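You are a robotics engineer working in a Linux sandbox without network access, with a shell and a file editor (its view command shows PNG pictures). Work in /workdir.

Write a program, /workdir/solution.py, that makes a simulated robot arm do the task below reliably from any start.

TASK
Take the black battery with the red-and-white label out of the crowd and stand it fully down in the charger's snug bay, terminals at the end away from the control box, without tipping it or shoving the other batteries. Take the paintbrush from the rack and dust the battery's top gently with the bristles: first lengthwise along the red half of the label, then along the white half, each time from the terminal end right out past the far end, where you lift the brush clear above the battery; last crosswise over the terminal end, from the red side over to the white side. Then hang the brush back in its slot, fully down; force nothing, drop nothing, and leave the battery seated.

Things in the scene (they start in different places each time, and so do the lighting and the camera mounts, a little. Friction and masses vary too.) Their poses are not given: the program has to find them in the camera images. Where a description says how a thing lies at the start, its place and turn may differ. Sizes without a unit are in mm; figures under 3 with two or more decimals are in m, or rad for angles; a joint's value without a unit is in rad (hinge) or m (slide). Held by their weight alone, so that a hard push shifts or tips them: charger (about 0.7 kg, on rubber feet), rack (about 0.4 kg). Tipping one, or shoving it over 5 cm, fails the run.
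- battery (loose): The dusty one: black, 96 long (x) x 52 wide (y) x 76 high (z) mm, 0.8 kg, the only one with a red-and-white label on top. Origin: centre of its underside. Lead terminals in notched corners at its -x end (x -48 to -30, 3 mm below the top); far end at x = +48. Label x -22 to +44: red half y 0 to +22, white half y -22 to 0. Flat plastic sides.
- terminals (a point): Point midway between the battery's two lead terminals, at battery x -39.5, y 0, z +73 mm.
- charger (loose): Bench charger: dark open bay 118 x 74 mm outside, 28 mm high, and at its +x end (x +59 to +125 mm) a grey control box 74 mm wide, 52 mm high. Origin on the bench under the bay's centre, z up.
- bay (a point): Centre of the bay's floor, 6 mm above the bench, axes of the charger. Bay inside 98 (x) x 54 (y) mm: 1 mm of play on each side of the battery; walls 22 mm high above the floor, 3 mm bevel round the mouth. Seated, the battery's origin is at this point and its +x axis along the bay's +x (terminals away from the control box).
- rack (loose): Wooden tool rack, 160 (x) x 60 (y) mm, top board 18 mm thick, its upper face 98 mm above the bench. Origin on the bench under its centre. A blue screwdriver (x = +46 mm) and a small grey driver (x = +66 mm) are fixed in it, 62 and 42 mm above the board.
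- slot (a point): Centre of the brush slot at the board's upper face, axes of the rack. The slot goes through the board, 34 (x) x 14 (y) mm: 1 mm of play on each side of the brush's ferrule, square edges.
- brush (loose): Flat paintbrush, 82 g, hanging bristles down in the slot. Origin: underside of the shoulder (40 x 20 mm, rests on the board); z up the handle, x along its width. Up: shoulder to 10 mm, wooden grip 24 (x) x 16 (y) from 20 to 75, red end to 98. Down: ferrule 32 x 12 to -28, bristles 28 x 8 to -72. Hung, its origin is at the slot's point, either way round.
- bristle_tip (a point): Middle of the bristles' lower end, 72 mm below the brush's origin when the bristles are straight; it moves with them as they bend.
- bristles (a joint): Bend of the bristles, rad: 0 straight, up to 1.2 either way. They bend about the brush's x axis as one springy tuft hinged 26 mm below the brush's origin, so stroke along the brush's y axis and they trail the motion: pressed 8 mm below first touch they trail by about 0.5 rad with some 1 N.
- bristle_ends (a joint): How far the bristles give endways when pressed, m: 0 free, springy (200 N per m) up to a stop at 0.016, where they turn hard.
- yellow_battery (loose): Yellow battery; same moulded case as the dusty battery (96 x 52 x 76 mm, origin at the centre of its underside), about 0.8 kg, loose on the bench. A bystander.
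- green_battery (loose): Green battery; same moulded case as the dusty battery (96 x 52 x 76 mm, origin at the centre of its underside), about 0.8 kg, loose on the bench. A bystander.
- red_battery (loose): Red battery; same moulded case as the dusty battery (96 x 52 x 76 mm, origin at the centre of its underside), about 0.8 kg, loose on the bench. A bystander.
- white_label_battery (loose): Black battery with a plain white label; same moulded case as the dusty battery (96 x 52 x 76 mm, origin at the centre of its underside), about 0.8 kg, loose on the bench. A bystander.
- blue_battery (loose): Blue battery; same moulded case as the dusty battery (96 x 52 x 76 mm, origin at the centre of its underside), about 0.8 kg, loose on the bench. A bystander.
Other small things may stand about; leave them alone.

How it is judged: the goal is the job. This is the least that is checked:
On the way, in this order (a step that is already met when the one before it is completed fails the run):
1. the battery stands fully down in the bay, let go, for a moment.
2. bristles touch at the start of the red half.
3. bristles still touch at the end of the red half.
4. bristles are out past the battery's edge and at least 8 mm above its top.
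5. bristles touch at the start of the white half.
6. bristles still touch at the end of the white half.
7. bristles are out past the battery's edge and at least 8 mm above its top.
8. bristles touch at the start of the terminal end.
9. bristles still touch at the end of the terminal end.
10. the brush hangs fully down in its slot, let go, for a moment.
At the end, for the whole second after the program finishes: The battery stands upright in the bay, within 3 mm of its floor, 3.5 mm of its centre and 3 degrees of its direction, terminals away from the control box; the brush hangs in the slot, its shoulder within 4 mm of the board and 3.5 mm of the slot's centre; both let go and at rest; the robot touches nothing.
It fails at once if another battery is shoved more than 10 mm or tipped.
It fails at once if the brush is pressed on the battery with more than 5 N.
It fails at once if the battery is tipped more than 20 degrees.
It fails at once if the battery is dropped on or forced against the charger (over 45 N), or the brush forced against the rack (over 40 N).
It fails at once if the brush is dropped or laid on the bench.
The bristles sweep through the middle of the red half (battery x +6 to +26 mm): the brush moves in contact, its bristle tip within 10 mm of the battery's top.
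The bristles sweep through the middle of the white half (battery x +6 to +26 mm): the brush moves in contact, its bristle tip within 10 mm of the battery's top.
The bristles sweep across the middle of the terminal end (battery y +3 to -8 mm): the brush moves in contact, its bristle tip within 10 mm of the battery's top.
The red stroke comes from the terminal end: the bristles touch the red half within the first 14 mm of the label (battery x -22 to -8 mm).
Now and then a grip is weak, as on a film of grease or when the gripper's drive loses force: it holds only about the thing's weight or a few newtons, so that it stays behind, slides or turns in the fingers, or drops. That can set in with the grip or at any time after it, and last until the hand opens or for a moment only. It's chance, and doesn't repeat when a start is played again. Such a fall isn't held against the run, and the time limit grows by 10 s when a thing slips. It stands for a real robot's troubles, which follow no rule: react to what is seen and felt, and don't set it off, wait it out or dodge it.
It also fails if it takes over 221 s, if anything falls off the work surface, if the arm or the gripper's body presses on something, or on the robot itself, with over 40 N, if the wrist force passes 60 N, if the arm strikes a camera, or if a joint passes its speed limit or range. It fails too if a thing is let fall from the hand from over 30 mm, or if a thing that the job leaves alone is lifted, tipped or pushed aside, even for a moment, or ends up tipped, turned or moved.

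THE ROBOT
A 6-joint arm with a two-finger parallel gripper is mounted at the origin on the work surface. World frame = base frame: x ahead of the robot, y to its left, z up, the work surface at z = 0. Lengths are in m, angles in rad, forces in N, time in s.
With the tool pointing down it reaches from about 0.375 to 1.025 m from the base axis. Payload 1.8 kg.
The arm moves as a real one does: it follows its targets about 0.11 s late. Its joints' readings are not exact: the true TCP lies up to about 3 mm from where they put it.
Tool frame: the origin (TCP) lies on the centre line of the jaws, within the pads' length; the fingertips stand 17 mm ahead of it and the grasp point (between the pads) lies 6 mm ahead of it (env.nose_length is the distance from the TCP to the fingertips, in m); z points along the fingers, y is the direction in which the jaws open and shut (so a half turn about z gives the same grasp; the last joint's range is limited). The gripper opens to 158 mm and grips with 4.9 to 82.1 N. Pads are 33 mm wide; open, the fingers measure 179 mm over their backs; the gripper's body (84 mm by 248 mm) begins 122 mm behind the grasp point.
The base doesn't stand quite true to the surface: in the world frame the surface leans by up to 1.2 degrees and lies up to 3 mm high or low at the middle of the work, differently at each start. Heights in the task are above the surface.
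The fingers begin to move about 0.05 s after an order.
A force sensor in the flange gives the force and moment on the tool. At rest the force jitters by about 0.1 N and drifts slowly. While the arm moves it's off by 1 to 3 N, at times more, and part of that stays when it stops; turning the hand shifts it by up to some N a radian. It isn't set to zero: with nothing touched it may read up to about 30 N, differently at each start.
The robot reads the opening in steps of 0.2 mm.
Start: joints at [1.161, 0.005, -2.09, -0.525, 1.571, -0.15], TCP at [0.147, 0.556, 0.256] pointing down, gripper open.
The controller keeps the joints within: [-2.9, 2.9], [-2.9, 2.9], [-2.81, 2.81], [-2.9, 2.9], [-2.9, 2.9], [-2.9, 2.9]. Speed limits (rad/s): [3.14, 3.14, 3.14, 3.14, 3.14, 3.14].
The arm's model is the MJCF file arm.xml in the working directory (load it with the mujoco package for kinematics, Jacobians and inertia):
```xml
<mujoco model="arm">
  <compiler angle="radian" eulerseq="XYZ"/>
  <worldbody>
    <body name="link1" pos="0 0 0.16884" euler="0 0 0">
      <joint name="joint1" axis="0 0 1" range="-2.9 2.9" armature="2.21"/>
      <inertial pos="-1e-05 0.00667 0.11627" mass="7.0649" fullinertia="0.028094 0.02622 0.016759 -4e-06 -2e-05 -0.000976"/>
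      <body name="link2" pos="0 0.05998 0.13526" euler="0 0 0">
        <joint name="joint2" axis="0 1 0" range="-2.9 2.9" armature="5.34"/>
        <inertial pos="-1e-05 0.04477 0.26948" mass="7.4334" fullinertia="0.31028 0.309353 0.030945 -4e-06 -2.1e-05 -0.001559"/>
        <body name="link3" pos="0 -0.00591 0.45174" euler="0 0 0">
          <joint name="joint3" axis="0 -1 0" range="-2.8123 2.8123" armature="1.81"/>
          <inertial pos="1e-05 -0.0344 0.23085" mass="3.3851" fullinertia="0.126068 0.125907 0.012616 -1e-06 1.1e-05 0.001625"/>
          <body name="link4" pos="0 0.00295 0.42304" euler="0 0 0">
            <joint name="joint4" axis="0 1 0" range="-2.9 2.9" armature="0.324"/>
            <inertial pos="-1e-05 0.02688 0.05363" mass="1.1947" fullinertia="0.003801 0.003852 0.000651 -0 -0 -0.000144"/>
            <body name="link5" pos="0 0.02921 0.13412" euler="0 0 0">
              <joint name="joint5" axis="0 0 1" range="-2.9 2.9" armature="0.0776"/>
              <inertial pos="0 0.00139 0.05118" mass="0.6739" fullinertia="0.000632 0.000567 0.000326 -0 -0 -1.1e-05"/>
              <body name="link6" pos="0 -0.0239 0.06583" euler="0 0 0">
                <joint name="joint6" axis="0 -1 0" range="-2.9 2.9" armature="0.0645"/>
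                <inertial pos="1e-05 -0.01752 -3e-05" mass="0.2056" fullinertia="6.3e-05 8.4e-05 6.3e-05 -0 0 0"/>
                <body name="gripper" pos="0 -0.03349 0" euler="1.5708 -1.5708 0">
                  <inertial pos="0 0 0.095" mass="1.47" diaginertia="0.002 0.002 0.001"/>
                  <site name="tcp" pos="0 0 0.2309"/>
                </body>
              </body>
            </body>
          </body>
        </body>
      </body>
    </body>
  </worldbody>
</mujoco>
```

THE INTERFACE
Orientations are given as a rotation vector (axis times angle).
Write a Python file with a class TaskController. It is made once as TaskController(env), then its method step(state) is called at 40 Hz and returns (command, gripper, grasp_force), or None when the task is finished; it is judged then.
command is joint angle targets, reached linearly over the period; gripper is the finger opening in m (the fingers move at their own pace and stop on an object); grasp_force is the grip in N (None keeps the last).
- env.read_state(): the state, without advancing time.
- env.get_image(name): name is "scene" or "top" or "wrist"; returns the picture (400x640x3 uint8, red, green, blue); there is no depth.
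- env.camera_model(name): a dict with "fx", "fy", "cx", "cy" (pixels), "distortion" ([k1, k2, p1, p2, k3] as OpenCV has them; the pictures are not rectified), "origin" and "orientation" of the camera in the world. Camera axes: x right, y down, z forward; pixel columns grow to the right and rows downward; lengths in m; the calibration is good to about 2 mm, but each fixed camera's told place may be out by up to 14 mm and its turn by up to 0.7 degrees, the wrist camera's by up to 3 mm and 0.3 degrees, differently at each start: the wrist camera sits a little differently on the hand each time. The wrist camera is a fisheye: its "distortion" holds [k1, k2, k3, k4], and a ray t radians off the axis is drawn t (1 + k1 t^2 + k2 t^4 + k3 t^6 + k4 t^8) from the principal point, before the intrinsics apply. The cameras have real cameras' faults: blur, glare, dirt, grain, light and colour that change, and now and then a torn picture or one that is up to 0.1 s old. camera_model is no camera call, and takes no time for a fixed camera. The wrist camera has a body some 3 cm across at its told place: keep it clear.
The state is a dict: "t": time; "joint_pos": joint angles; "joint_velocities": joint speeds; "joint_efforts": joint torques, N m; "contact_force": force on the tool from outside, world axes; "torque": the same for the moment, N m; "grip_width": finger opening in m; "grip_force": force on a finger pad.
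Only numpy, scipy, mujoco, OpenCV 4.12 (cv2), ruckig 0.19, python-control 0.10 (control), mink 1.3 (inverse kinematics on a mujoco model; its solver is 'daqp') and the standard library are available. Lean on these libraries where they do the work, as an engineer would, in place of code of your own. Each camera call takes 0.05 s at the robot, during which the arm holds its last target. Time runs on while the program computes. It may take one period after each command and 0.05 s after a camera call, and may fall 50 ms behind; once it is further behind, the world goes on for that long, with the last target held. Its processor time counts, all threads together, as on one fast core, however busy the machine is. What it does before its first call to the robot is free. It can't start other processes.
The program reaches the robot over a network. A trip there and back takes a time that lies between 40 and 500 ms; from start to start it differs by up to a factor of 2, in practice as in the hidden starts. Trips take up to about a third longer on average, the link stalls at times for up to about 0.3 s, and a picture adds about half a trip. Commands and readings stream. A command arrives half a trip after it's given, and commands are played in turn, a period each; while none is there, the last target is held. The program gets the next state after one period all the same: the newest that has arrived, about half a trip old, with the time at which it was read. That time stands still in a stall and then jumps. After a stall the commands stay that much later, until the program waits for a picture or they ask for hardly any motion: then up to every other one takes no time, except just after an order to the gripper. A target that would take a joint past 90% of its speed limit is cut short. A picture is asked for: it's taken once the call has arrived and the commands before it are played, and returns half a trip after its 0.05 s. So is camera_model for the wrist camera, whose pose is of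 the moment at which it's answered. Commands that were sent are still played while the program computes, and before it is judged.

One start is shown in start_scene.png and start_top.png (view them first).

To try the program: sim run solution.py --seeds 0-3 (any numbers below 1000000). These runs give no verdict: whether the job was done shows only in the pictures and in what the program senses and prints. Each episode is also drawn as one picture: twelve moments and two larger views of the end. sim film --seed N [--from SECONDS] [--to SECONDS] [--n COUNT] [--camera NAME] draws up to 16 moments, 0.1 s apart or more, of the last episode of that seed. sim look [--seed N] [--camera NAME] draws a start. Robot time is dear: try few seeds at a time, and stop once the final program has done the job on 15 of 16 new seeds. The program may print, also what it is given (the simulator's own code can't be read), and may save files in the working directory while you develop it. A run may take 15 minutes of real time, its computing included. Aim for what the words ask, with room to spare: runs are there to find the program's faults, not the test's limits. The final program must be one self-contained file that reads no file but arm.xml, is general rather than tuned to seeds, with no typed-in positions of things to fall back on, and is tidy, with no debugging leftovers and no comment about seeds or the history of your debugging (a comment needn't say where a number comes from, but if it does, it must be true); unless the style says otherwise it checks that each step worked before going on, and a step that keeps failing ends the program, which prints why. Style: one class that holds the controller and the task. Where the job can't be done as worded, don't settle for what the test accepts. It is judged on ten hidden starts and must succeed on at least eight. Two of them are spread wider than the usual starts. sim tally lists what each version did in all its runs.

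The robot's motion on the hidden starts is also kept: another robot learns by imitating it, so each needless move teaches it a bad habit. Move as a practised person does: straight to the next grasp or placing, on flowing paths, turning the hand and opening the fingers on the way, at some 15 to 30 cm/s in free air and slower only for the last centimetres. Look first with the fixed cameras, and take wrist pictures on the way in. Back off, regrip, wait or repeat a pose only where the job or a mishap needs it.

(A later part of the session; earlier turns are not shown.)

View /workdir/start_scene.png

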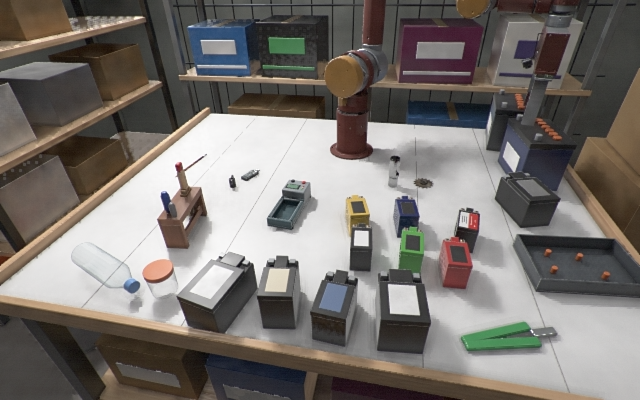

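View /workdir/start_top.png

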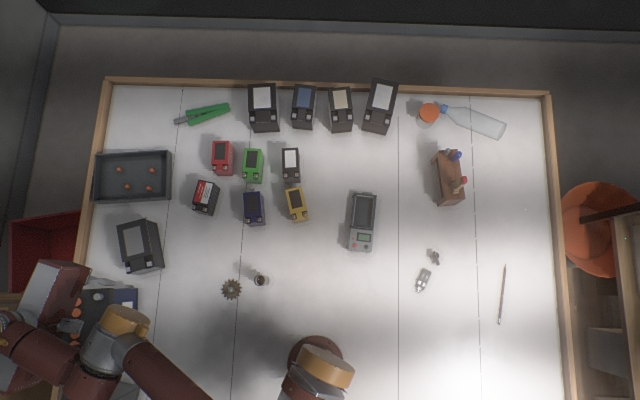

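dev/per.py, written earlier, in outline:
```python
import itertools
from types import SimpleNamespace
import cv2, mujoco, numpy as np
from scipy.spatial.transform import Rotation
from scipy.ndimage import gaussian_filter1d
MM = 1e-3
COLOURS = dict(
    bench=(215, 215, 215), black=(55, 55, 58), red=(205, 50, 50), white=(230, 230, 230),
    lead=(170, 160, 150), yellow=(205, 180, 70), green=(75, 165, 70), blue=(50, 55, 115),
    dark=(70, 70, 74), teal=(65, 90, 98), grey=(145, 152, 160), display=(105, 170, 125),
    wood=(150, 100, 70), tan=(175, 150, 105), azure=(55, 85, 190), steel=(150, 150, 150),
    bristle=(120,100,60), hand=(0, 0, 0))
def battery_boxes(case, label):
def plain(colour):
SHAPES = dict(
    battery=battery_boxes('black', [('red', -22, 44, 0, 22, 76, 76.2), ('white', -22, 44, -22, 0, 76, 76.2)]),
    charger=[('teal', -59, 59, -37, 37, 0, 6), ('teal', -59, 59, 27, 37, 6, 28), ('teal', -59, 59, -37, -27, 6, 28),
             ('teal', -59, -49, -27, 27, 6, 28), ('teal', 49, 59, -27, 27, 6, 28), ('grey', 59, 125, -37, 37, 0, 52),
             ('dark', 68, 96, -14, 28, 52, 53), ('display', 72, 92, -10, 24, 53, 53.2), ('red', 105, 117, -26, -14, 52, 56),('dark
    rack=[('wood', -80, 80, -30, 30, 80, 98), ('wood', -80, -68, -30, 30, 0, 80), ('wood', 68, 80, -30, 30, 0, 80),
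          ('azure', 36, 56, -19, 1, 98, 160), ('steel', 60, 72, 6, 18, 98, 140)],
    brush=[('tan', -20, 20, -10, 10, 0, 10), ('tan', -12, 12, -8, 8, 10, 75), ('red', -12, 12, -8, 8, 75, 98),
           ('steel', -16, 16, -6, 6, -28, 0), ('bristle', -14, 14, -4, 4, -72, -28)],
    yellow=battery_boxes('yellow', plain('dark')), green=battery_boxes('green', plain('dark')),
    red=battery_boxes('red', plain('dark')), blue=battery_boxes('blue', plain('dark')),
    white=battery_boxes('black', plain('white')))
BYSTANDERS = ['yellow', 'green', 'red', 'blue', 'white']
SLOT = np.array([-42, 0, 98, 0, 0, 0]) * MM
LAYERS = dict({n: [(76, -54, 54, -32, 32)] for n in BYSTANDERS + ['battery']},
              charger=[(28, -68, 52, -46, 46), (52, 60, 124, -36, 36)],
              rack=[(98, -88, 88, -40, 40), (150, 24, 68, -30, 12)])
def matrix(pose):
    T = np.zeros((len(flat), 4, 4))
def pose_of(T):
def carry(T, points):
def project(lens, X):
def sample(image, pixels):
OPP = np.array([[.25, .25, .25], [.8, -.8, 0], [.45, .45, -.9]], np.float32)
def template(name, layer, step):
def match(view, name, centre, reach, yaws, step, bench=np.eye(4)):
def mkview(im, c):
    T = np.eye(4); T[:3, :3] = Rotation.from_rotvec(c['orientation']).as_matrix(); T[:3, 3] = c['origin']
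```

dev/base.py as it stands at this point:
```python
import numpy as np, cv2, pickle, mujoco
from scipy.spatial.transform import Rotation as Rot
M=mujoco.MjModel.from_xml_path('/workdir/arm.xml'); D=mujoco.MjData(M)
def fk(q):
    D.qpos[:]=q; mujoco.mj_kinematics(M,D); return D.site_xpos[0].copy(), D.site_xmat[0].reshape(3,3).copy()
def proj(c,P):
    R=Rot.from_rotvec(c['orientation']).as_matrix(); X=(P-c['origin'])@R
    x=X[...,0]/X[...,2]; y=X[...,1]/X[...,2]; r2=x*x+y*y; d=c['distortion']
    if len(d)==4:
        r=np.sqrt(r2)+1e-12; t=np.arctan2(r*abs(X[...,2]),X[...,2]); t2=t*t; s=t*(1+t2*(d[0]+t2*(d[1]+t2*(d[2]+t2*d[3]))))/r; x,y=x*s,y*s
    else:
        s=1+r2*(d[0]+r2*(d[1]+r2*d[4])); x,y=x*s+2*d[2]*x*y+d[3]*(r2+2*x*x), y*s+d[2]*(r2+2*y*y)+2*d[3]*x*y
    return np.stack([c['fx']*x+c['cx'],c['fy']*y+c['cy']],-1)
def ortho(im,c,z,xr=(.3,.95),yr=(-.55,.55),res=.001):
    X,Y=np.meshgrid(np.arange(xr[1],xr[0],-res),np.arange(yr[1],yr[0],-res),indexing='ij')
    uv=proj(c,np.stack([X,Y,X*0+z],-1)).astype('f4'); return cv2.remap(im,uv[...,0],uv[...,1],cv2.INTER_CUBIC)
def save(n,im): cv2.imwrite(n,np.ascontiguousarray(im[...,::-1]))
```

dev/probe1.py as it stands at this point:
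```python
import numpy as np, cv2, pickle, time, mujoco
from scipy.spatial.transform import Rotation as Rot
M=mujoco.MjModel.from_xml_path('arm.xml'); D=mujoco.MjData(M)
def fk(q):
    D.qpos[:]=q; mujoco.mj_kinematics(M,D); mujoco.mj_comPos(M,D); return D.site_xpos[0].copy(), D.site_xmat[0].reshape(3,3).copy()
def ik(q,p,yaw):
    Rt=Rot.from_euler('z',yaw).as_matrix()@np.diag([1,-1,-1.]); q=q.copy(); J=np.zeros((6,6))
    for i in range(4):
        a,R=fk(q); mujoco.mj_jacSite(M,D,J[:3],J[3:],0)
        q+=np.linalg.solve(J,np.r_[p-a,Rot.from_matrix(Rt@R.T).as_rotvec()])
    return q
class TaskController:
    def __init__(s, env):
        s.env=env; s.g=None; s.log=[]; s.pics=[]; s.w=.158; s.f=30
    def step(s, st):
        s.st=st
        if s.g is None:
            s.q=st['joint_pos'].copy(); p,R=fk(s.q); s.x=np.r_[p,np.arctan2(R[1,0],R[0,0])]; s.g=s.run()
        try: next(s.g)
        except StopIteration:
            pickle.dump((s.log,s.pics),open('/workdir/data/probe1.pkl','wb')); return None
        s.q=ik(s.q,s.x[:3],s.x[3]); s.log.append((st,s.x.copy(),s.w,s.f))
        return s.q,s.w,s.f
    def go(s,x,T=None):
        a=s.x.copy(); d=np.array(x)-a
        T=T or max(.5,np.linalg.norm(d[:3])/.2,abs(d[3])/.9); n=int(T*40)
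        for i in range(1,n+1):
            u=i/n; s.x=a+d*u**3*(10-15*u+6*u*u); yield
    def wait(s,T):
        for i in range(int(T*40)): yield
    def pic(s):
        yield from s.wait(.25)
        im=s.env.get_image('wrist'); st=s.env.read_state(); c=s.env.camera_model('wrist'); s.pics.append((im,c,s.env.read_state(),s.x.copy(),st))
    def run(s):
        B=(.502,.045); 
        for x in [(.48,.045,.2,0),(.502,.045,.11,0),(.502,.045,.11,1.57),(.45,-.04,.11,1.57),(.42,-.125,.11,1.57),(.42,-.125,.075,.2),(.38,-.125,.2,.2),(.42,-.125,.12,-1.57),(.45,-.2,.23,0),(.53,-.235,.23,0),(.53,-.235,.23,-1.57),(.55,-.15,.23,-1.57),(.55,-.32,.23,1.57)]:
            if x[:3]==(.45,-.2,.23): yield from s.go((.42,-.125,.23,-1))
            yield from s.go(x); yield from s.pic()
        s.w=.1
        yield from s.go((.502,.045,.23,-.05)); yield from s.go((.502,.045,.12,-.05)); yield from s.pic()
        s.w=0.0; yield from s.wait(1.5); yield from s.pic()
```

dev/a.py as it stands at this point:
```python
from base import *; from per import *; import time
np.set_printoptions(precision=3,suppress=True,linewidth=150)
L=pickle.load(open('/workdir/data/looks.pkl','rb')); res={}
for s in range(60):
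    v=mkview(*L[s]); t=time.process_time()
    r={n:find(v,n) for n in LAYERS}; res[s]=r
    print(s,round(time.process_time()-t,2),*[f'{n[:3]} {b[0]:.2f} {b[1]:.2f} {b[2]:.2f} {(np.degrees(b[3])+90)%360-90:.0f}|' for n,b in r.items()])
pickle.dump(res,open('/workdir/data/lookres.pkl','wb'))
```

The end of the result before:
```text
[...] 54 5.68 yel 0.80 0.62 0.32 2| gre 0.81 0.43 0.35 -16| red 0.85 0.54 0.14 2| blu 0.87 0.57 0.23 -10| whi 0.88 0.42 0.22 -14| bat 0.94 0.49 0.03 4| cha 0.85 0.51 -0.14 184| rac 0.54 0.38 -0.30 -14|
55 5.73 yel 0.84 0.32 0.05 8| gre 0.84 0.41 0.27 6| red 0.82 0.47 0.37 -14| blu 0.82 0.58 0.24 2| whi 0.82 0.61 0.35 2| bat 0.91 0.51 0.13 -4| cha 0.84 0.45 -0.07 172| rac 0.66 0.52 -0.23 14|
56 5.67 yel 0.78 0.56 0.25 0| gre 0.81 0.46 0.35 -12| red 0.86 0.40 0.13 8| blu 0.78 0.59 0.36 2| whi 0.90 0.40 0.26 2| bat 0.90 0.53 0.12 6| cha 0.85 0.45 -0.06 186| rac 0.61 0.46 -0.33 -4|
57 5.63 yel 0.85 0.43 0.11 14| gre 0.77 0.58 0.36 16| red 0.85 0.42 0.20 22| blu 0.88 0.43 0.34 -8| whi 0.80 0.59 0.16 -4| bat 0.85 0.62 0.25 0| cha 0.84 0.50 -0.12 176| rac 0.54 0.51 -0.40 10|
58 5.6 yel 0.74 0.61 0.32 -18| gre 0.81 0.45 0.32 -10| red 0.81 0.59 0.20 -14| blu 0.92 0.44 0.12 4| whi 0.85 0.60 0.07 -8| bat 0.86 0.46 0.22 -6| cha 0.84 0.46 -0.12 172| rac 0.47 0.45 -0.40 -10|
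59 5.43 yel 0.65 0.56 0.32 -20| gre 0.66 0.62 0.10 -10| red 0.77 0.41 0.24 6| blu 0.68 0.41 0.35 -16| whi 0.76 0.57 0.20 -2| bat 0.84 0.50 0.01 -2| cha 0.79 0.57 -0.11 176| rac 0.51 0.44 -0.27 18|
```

```bash
cd /workdir; cat > dev/fit.py <<'E'
from per import *
FLIP=np.diag([1,-1,-1,1.])
HAND_SHAPES = dict(hand=[('hand', -42, 42, -124, 124, 116, 200)],
                   left=[('hand', -17, 17, 0, 11, -17, 20), ('hand', -19, 19, 0, 19, 20, 116)],
                   right=[('hand', -17, 17, -11, 0, -17, 20), ('hand', -19, 19, -19, 0, 20, 116)])
FRAMES = ['bench', 'mount', 'sway'] + list(SHAPES)
DEG=np.pi/180
class S:
    def __init__(self):
        self.bodies={**SHAPES,**HAND_SHAPES}
        xml=''; self.geom_body=[]; self.geom_colour=[]
        for name,boxes in self.bodies.items():
            xml+=f'<body name="{name}" mocap="true">'
            for colour,*b in boxes:
                lo,hi=np.reshape(b,(3,2)).T*MM
                xml+='<geom type="box" group="%d" pos="%g %g %g" size="%g %g %g"/>'%(name=='hand',*(lo+hi)/2,*(hi-lo)/2)
                self.geom_body.append(name); self.geom_colour.append(list(COLOURS).index(colour))
            xml+='</body>'
        self.world=mujoco.MjModel.from_xml_string(f'<mujoco><worldbody>{xml}</worldbody></mujoco>'); self.wd=mujoco.MjData(self.world)
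        self.geom_colour=np.array(self.geom_colour+[0]); self.geom_body=np.array(self.geom_body+['bench'])
        self.edges={n:self.edge_points(b) for n,b in SHAPES.items()}
        self.X=np.zeros((len(FRAMES),6)); self.P=np.eye(self.X.size); self.parent={n:'bench' for n in SHAPES}
        self.assume('bench',0,(0,0,5,.8,.8,0)); self.assume('mount',0,(2,2,2,.2,.2,.2))
    def assume(self,name,pose,sigma):
        k=FRAMES.index(name); s=slice(6*k,6*k+6); self.X[k]=pose
        self.P[s,:]=0; self.P[:,s]=0; self.P[s,s]=np.diag((np.array(sigma)*[MM,MM,MM,DEG,DEG,DEG]+1e-7)**2)
    def loosen(self,name,sigma):
        k=FRAMES.index(name); s=slice(6*k,6*k+6)
        self.P[s,s]+=np.diag((np.array(sigma)*[MM,MM,MM,DEG,DEG,DEG])**2)
    @staticmethod
    def edge_points(boxes):
        rows=[]
        for g,(_,*b) in enumerate(boxes):
            b=np.reshape(b,(3,2))
            for e,(axis,i,j) in enumerate(itertools.product(range(3),(0,1),(0,1))):
                u,v=[a for a in range(3) if a!=axis]; L=b[axis,1]-b[axis,0]
                if L<8 or (v==2 and j==0 and b[2,1]-b[2,0]<1.5): continue
                for t in np.linspace(b[axis,0]+3,b[axis,1]-3,int(L/4)):
                    p=np.zeros(3); p[[axis,u,v]]=t,b[u,i],b[v,j]
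                    rows.append([*p*MM,*np.eye(3)[axis],12*g+e])
        return np.array(rows)
    def frames(self,X,hand):
        T=matrix(X); T=dict(zip(FRAMES,np.moveaxis(T,-3,0)))
        out=dict(hand=hand,bench=matrix([.5,0,0,0,0,0])@T['bench']@matrix([-.5,0,0,0,0,0]))
        out['camera']=hand@T['mount']@self.mount
        def chain(n):
            if n not in out: out[n]=chain(self.parent[n])@T[n]
            return out[n]
        out['bench']=hand@T['sway']@np.linalg.inv(hand)@out['bench']
        for n in SHAPES: chain(n)
        return out
    def place(self,F,width):
        F=dict(F,left=F['hand']@matrix([0,width/2,0,0,0,0]),right=F['hand']@matrix([0,-width/2,0,0,0,0]))
        T=np.array([F[n] for n in self.bodies])
        self.wd.mocap_pos[:]=T[:,:3,3]; self.wd.mocap_quat[:]=Rotation.from_matrix(T[:,:3,:3]).as_quat(scalar_first=True)
        mujoco.mj_kinematics(self.world,self.wd)
    def cast(self,origin,points):
        v=points.reshape(-1,3)-origin; v/=np.linalg.norm(v,axis=1,keepdims=True)
        g=np.zeros(len(v),np.int32); d=np.zeros(len(v))
        mujoco.mj_multiRay(self.world,self.wd,origin,v.ravel(),np.array([1,0,0,0,0,0],np.uint8),True,-1,g,d,None,len(v),10.)
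        return g.reshape(points.shape[:-1]),np.where(g<0,9,d).reshape(points.shape[:-1])
    def measure(self,view,F,name,reach):
        E=self.edges[name]; eye=F['camera'][:3,3]; to_cam=np.linalg.inv(F['camera'])
        W=carry(F[name],E[:,:3]); along=E[:,3:6]@F[name][:3,:3].T
        ray=W-eye; rng=np.linalg.norm(ray,axis=1)
        side=np.cross(ray,along); side*=(rng/view.lens['fx']/np.linalg.norm(side,axis=1))[:,None]
        g,d=self.cast(eye,W[:,None]+side[:,None]*np.array([-5,-1.8,-.15,.15,1.8,5])[:,None])
        c=self.geom_colour[g]; hidden=len(COLOURS)-1
        px=project(view.lens,carry(to_cam,W))
        t=project(view.lens,carry(to_cam,W+along*MM))-px
        tl=np.linalg.norm(t,axis=1,keepdims=True); t/=tl+1e-9
        n=t[:,::-1]*[1,-1]; n*=np.sign(np.sum(n*(project(view.lens,carry(to_cam,W+side))-px),1))[:,None]
        palette=np.array(list(COLOURS.values()),float); step=palette[c[:,3]]-palette[c[:,2]]; size=np.linalg.norm(step,axis=1)
        ok=(size>50)&(c[:,1]==c[:,2])&(c[:,3]==c[:,4])&(c!=hidden).all(1)&(abs(d[:,2:4].min(1)-rng)<.003)&(tl[:,0]>.2)
        ok&=(px>8).all(1)&(px<[632,262]).all(1)
        if not ok.any(): return None
        E,px,t,n,c,step,size=[a[ok] for a in (E,px,t,n,c,step,size)]
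        s=np.arange(-reach-3,reach+3.01,.5)
        prof=sum(sample(view.image,px[:,None]+n[:,None]*s[:,None]+t[:,None]*k) for k in (-1.2,0,1.2))/3
        prof=255*(prof/255)**GAMMA
        r=gaussian_filter1d(np.einsum('nsc,nc->ns',prof,step/size[:,None]),2,order=1,axis=1)*2
        inner=r[:,1:-1]; peak=(inner>r[:,:-2])&(inner>=r[:,2:])&(abs(s[1:-1])<=reach)
        k=np.argmax(inner*peak*(1-.5*(s[1:-1]/reach)**2),1); i=np.arange(len(k))
        a,b,e=r[i,k],r[i,k+1],r[i,k+2]
        found=peak[i,k]&(b>3)
        off=s[k+1]+.25*(a-e)/np.minimum(a-2*b+e,-1e-6)
        pair=np.minimum(c[:,2],c[:,3])*99+np.maximum(c[:,2],c[:,3])
        _,inv,cnt=np.unique(E[:,6],return_inverse=True,return_counts=True)
        sigma=np.sqrt(.25**2*cnt[inv]+(8/np.maximum(b,1))**2)
        return SimpleNamespace(name=name,point=E[:,:3],edge=E[:,6],normal=n,target=px+n*off[:,None],found=found,sigma=sigma,pair=pair,sign=np.sign(c[:,3]-c[:,2]),b=b)
    def fit(self,view,hand,width,names,reaches=(6,3,2.5)):
        self.assume('sway',0,(.6,.6,.6,.1,.1,.1))
        X0=self.X.copy(); info=np.linalg.inv(self.P); N=X0.size
        for reach in reaches:
            F=self.frames(self.X,hand); self.place(F,width)
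            ms=[m for m in (self.measure(view,F,n,reach) for n in names) if m is not None]
            G=self.frames(self.X+1e-6*np.eye(N+1,N,-1).reshape(N+1,-1,6),hand); inv=np.linalg.inv(G['camera'])
            J=[];r=[]
            for m in ms:
                T=inv@G[m.name]; p=np.c_[m.point,np.ones(len(m.point))]; C=p@T[0,:3].T
                px=project(view.lens,C+1e-6*np.eye(4,3,-1)[:,None])
                e=np.sum((px-m.target)*m.normal,-1); g=(e[1:]-e[0]).T/1e-6
                J.append((g[:,:,None]*p[:,None]).reshape(-1,12)@((T[1:]-T[0])[:,:3].reshape(N,12).T/1e-6)); r.append(e[0])
            cat=lambda k:np.concatenate([getattr(m,k) for m in ms])
            owner=np.concatenate([np.full(len(m.point),FRAMES.index(m.name)) for m in ms])
            kinds,kind=np.unique(cat('pair')+10000*owner,return_inverse=True)
            J=np.c_[np.vstack(J),np.eye(len(kinds))[kind]*cat('sign')[:,None]]; r=np.concatenate(r)
            prior=np.eye(J.shape[1])/.6**2; prior[:N,:N]=info
            pull=prior[:,:N]@(self.X-X0).ravel(); e=r; found=cat('found'); sig=cat('sigma')
            for scale in np.geomspace(reach,.7,5):
                w=found/sig**2/(1+(e/scale)**2)**1.5
                H=prior+J.T@(J*w[:,None]); d=-np.linalg.solve(H,pull+J.T@(w*r)); e=r+J@d
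            self.X+=d[:N].reshape(-1,6)
        self.P=np.linalg.inv(H)[:N,:N]
        good=found&(abs(e)<1)
        self.last=(ms,e,good,d[N:],kinds)
        return {m.name:(good[owner==FRAMES.index(m.name)].mean(),len(m.point)) for m in ms}
GAMMA=1.5
def T4(p,R): T=np.eye(4);T[:3,:3]=R;T[:3,3]=p;return T
def draw(s,im,z=3):
    ms,e,good,*_=s.last; o=cv2.resize(im,None,fx=z,fy=z,interpolation=cv2.INTER_CUBIC)
    tg=np.vstack([m.target for m in ms]); n=np.vstack([m.normal for m in ms])
    for p,g in zip(tg+n*e[:,None],good): cv2.circle(o,tuple(((p+.5)*z*4-2).astype(int).tolist()),5,(0,255,0) if g else (255,0,255),-1,cv2.LINE_AA,2)
    return o
E
cat > dev/a.py <<'E'
from base import *; from fit import *; import time
np.set_printoptions(precision=2,suppress=True,linewidth=170)
log,pics=pickle.load(open('/workdir/data/probe1.pkl','rb'))
res=pickle.load(open('/workdir/data/lookres.pkl','rb'))[1]
s=S()
for n,b in res.items():
    if n=='rack': b=[0,.57,-.235,-.03]
    s.assume(n,(b[1],b[2],0,0,0,b[3]),(20,20,.5,.1,.1,5))
s.parent['brush']='rack'; s.assume('brush',SLOT,(5,2,.2,.2,.2,1))
ov=[];keep=[]
for i,(im,c,st,x,st0) in enumerate(pics):
    v=mkview(im,c); hand=T4(*fk(st0['joint_pos']))@FLIP
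    if i==0:
        s.mount=np.linalg.inv(T4(*fk(st['joint_pos']))@FLIP)@v.pose
    v.pose=hand@s.mount
    if i==0:
        for n in ['battery']+BYSTANDERS:
            k=FRAMES.index(n); b=match(v,n,s.X[k,:2],.025,s.X[k,5]+np.radians([-3,0,3]),2); print(n,b,s.X[k]); s.X[k,[0,1,5]]=b[1:]
    t=time.time()
    for n in LAYERS: s.loosen(n,(1,1,0,0,0,.3))
    q=s.fit(v,hand,st0['grip_width'],list(SHAPES))
    sc=[1e3]*3+[57.3]*3
    print(i,round(time.time()-t,2),*[(s.X[FRAMES.index(n)]*sc)[[0,1,5]] for n in ('battery','charger','rack','brush')],(s.X[0]*sc)[2:5],s.X[1]*sc,s.X[2]*sc,{k[:3]:round(float(a),2) for k,(a,b) in q.items() if k not in BYSTANDERS})
    ov.append(draw(s,im[:280],2)); keep.append((v,s.frames(s.X,hand)))
save('/workdir/m.png',np.vstack([np.hstack([ov[a],ov[b]]) for a,b in ((0,1),(5,6),(7,9))]))
def al(i,n,z,xr,yr,res=.25):
    v,F=keep[i]; X,Y=np.meshgrid(np.arange(*xr,res),np.arange(yr[1],yr[0],-res))
    o=sample(v.image,project(v.lens,carry(np.linalg.inv(F['camera'])@F[n],np.stack([X,Y,X*0+z],-1)*MM))).astype('u1')
    o[:8,::40]=(255,0,255);o[::40,:8]=(255,0,255); o[::40,::40]=(255,0,255);o[1::40,::40]=(255,0,255);o[::40,1::40]=(255,0,255);return o
save('/workdir/m2.png',np.vstack([np.hstack([al(7,'charger',52,(-70,130),(-50,50)),al(6,'charger',52,(-70,130),(-50,50))]),np.hstack([al(7,'charger',28,(-70,130),(-50,50)),al(4,'charger',28,(-70,130),(-50,50))]),np.hstack([al(9,'rack',98,(-100,100),(-50,50)),al(3,'battery',76,(-100,100),(-50,50))]),np.hstack([al(9,'rack',160,(-100,100),(-50,50)),al(3,'white',76,(-100,100),(-50,50))])]))
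E
python dev/a.py
```

View /workdir/m.png

View /workdir/m2.png

```text
battery [ 0.89  0.52  0.03 -0.1 ] [ 0.51  0.05  0.    0.    0.   -0.1 ]
yellow [0.72 0.62 0.25 0.  ] [0.61 0.26 0.   0.   0.   0.  ]
green [0.48 0.48 0.19 0.1 ] [0.47 0.21 0.   0.   0.   0.1 ]
red [ 0.56  0.44  0.3  -0.03] [ 0.43  0.31  0.    0.    0.   -0.03]
blue [0.69 0.63 0.34 0.21] [0.62 0.35 0.   0.   0.   0.21]
white [0.82 0.57 0.12 0.14] [0.56 0.13 0.   0.   0.   0.14]
0 0.09 [518.92  29.98  -5.28] [ 416.26 -132.06  193.03] [ 574.52 -233.24   -2.24] [-53.27   2.03   0.03] [ 4.93 -2.46  1.18] [ 0.01 -0.14 -0.79  0.16 -0.07 -0.  ] [-0.    0.01  0.07 -0.04  0.02  0.  ] {'bat': 0.74, 'cha': 1.0, 'rac': 0.32, 'bru': 0.09}
1 0.08 [518.38  29.9   -5.04] [ 416.57 -133.38  193.17] [ 576.23 -236.43   -1.85] [-54.28   2.15   0.  ] [ 3.5  -2.23  0.94] [ 0.07 -0.06 -0.55  0.11  0.05 -0.02] [-0.74 -0.2   0.41  0.04 -0.04  0.11] {'bat': 0.79, 'rac': 0.38, 'bru': 0.02}
2 0.07 [519.78  29.96  -4.79] [ 416.94 -134.89  193.15] [ 578.83 -237.96   -1.86] [-54.79   2.13   0.  ] [ 2.85 -1.88  0.95] [ 2.2  -1.15 -0.45  0.27  0.02 -0.03] [-0.15 -0.05 -0.39 -0.03 -0.02  0.04] {'bat': 0.77}
3 0.07 [519.12  29.81  -5.19] [ 421.52 -133.78  193.07] [ 578.51 -238.31   -1.95] [-54.98   2.11   0.  ] [ 2.69 -1.98  1.1 ] [ 2.19 -0.81 -0.42  0.13  0.09 -0.04] [ 0.25 -0.02 -0.41  0.07  0.02 -0.04] {'bat': 0.92, 'cha': 0.73}
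4 0.07 [519.08  30.96  -5.37] [ 423.39 -132.98  192.84] [ 577.32 -239.36   -1.95] [-55.16   2.11   0.  ] [ 2.48 -1.99  1.1 ] [ 1.99 -0.75 -0.38  0.06  0.04 -0.13] [ 0.45  0.21 -0.69  0.06  0.06  0.05] {'bat': 0.76, 'cha': 0.46, 'rac': 0.25}
5 0.09 [518.98  30.34  -5.39] [ 423.73 -134.92  193.08] [ 579.48 -241.09   -1.81] [-55.51   2.04  -0.05] [ 2.57 -1.95  1.01] [ 1.53 -0.56 -0.39 -0.06  0.04 -0.06] [ 0.33 -0.27  0.47  0.08 -0.08  0.01] {'bat': 0.73, 'cha': 0.72, 'rac': 0.35, 'bru': 0.05}
6 0.09 [518.88  30.49  -5.2 ] [ 423.24 -136.35  193.4 ] [ 582.5  -244.44   -2.29] [-55.21   2.38  -0.02] [ 2.58 -1.9   1.08] [ 1.41 -0.69 -0.42 -0.05  0.07  0.02] [ 0.67 -0.54  0.95  0.03 -0.07 -0.05] {'bat': 0.89, 'cha': 0.46, 'rac': 0.51, 'bru': 0.15}
7 0.07 [518.57  30.31  -5.23] [ 423.29 -135.26  193.28] [ 580.8  -246.3    -2.99] [-54.85   2.39  -0.08] [ 2.65 -1.86  1.15] [ 1.15 -0.69 -0.44 -0.    0.08  0.03] [ 0.18 -0.18  0.18 -0.04  0.01 -0.12] {'cha': 0.29, 'rac': 0.54, 'bru': 0.18}
8 0.09 [519.12  30.23  -5.17] [ 420.78 -134.9   193.1 ] [ 581.42 -249.41   -2.69] [-54.87   2.48  -0.11] [ 2.55 -1.79  1.17] [ 1.5  -0.71 -0.42  0.02  0.06 -0.05] [-0.51 -0.42  0.22  0.06  0.05  0.01] {'bat': 0.9, 'cha': 0.44, 'rac': 0.74, 'bru': 0.0}
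9 0.09 [518.38  30.26  -5.24] [ 419.91 -132.36  193.45] [ 582.45 -250.14   -2.28] [-54.54   2.13  -0.56] [ 2.36 -1.75  1.14] [ 1.62 -0.71 -0.4  -0.02  0.08 -0.08] [-0.54  0.45 -0.16  0.2   0.01  0.18] {'bat': 0.88, 'cha': 0.7, 'rac': 0.86, 'bru': 0.08}
10 0.06 [518.1   30.42  -5.24] [ 420.91 -130.56  193.16] [ 581.06 -251.35   -1.99] [-54.38   1.93  -0.57] [ 2.27 -1.71  1.17] [ 1.56 -0.69 -0.4   0.01  0.09 -0.07] [-0.   -0.26 -0.3  -0.03  0.03 -0.03] {'cha': 0.74, 'rac': 0.68, 'bru': 0.3}
11 0.07 [518.18  30.31  -5.25] [ 422.46 -132.01  193.36] [ 580.95 -250.79   -1.77] [-54.21   1.69  -0.69] [ 2.12 -1.7   1.17] [ 1.59 -0.78 -0.37  0.01  0.09 -0.09] [ 0.15  0.14 -0.58  0.04  0.    0.05] {'cha': 0.34, 'rac': 0.81, 'bru': 0.25}
12 0.07 [518.17  30.29  -5.3 ] [ 421.67 -131.55  193.18] [ 580.11 -250.83   -2.11] [-53.86   1.55  -0.61] [ 1.89 -1.64  1.24] [ 1.72 -0.93 -0.34  0.01  0.17 -0.12] [-0.01  0.24 -0.41  0.07 -0.05 -0.02] {'cha': 0.32, 'rac': 0.89, 'bru': 0.39}
13 0.09 [519.54  28.92  -5.33] [ 423.43 -133.63  192.66] [ 582.3  -248.08   -2.49] [-53.94   1.6   -0.61] [ 1.74 -1.56  1.26] [ 1.62 -0.85 -0.3  -0.07  0.17 -0.3 ] [ 0.62  0.01 -1.29  0.3   0.04  0.14] {'bat': 0.78, 'cha': 0.94, 'rac': 0.59, 'bru': 0.0}
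14 0.09 [519.65  29.24  -5.77] [ 423.7  -134.48  192.66] [ 582.83 -247.46   -2.84] [-53.96   1.63  -0.61] [ 1.63 -1.52  1.25] [ 1.6  -0.74 -0.28 -0.12  0.17 -0.32] [ 0.2  -0.13 -0.86  0.2  -0.    0.02] {'bat': 0.97, 'cha': 0.49, 'rac': 0.6, 'bru': 0.0}
```

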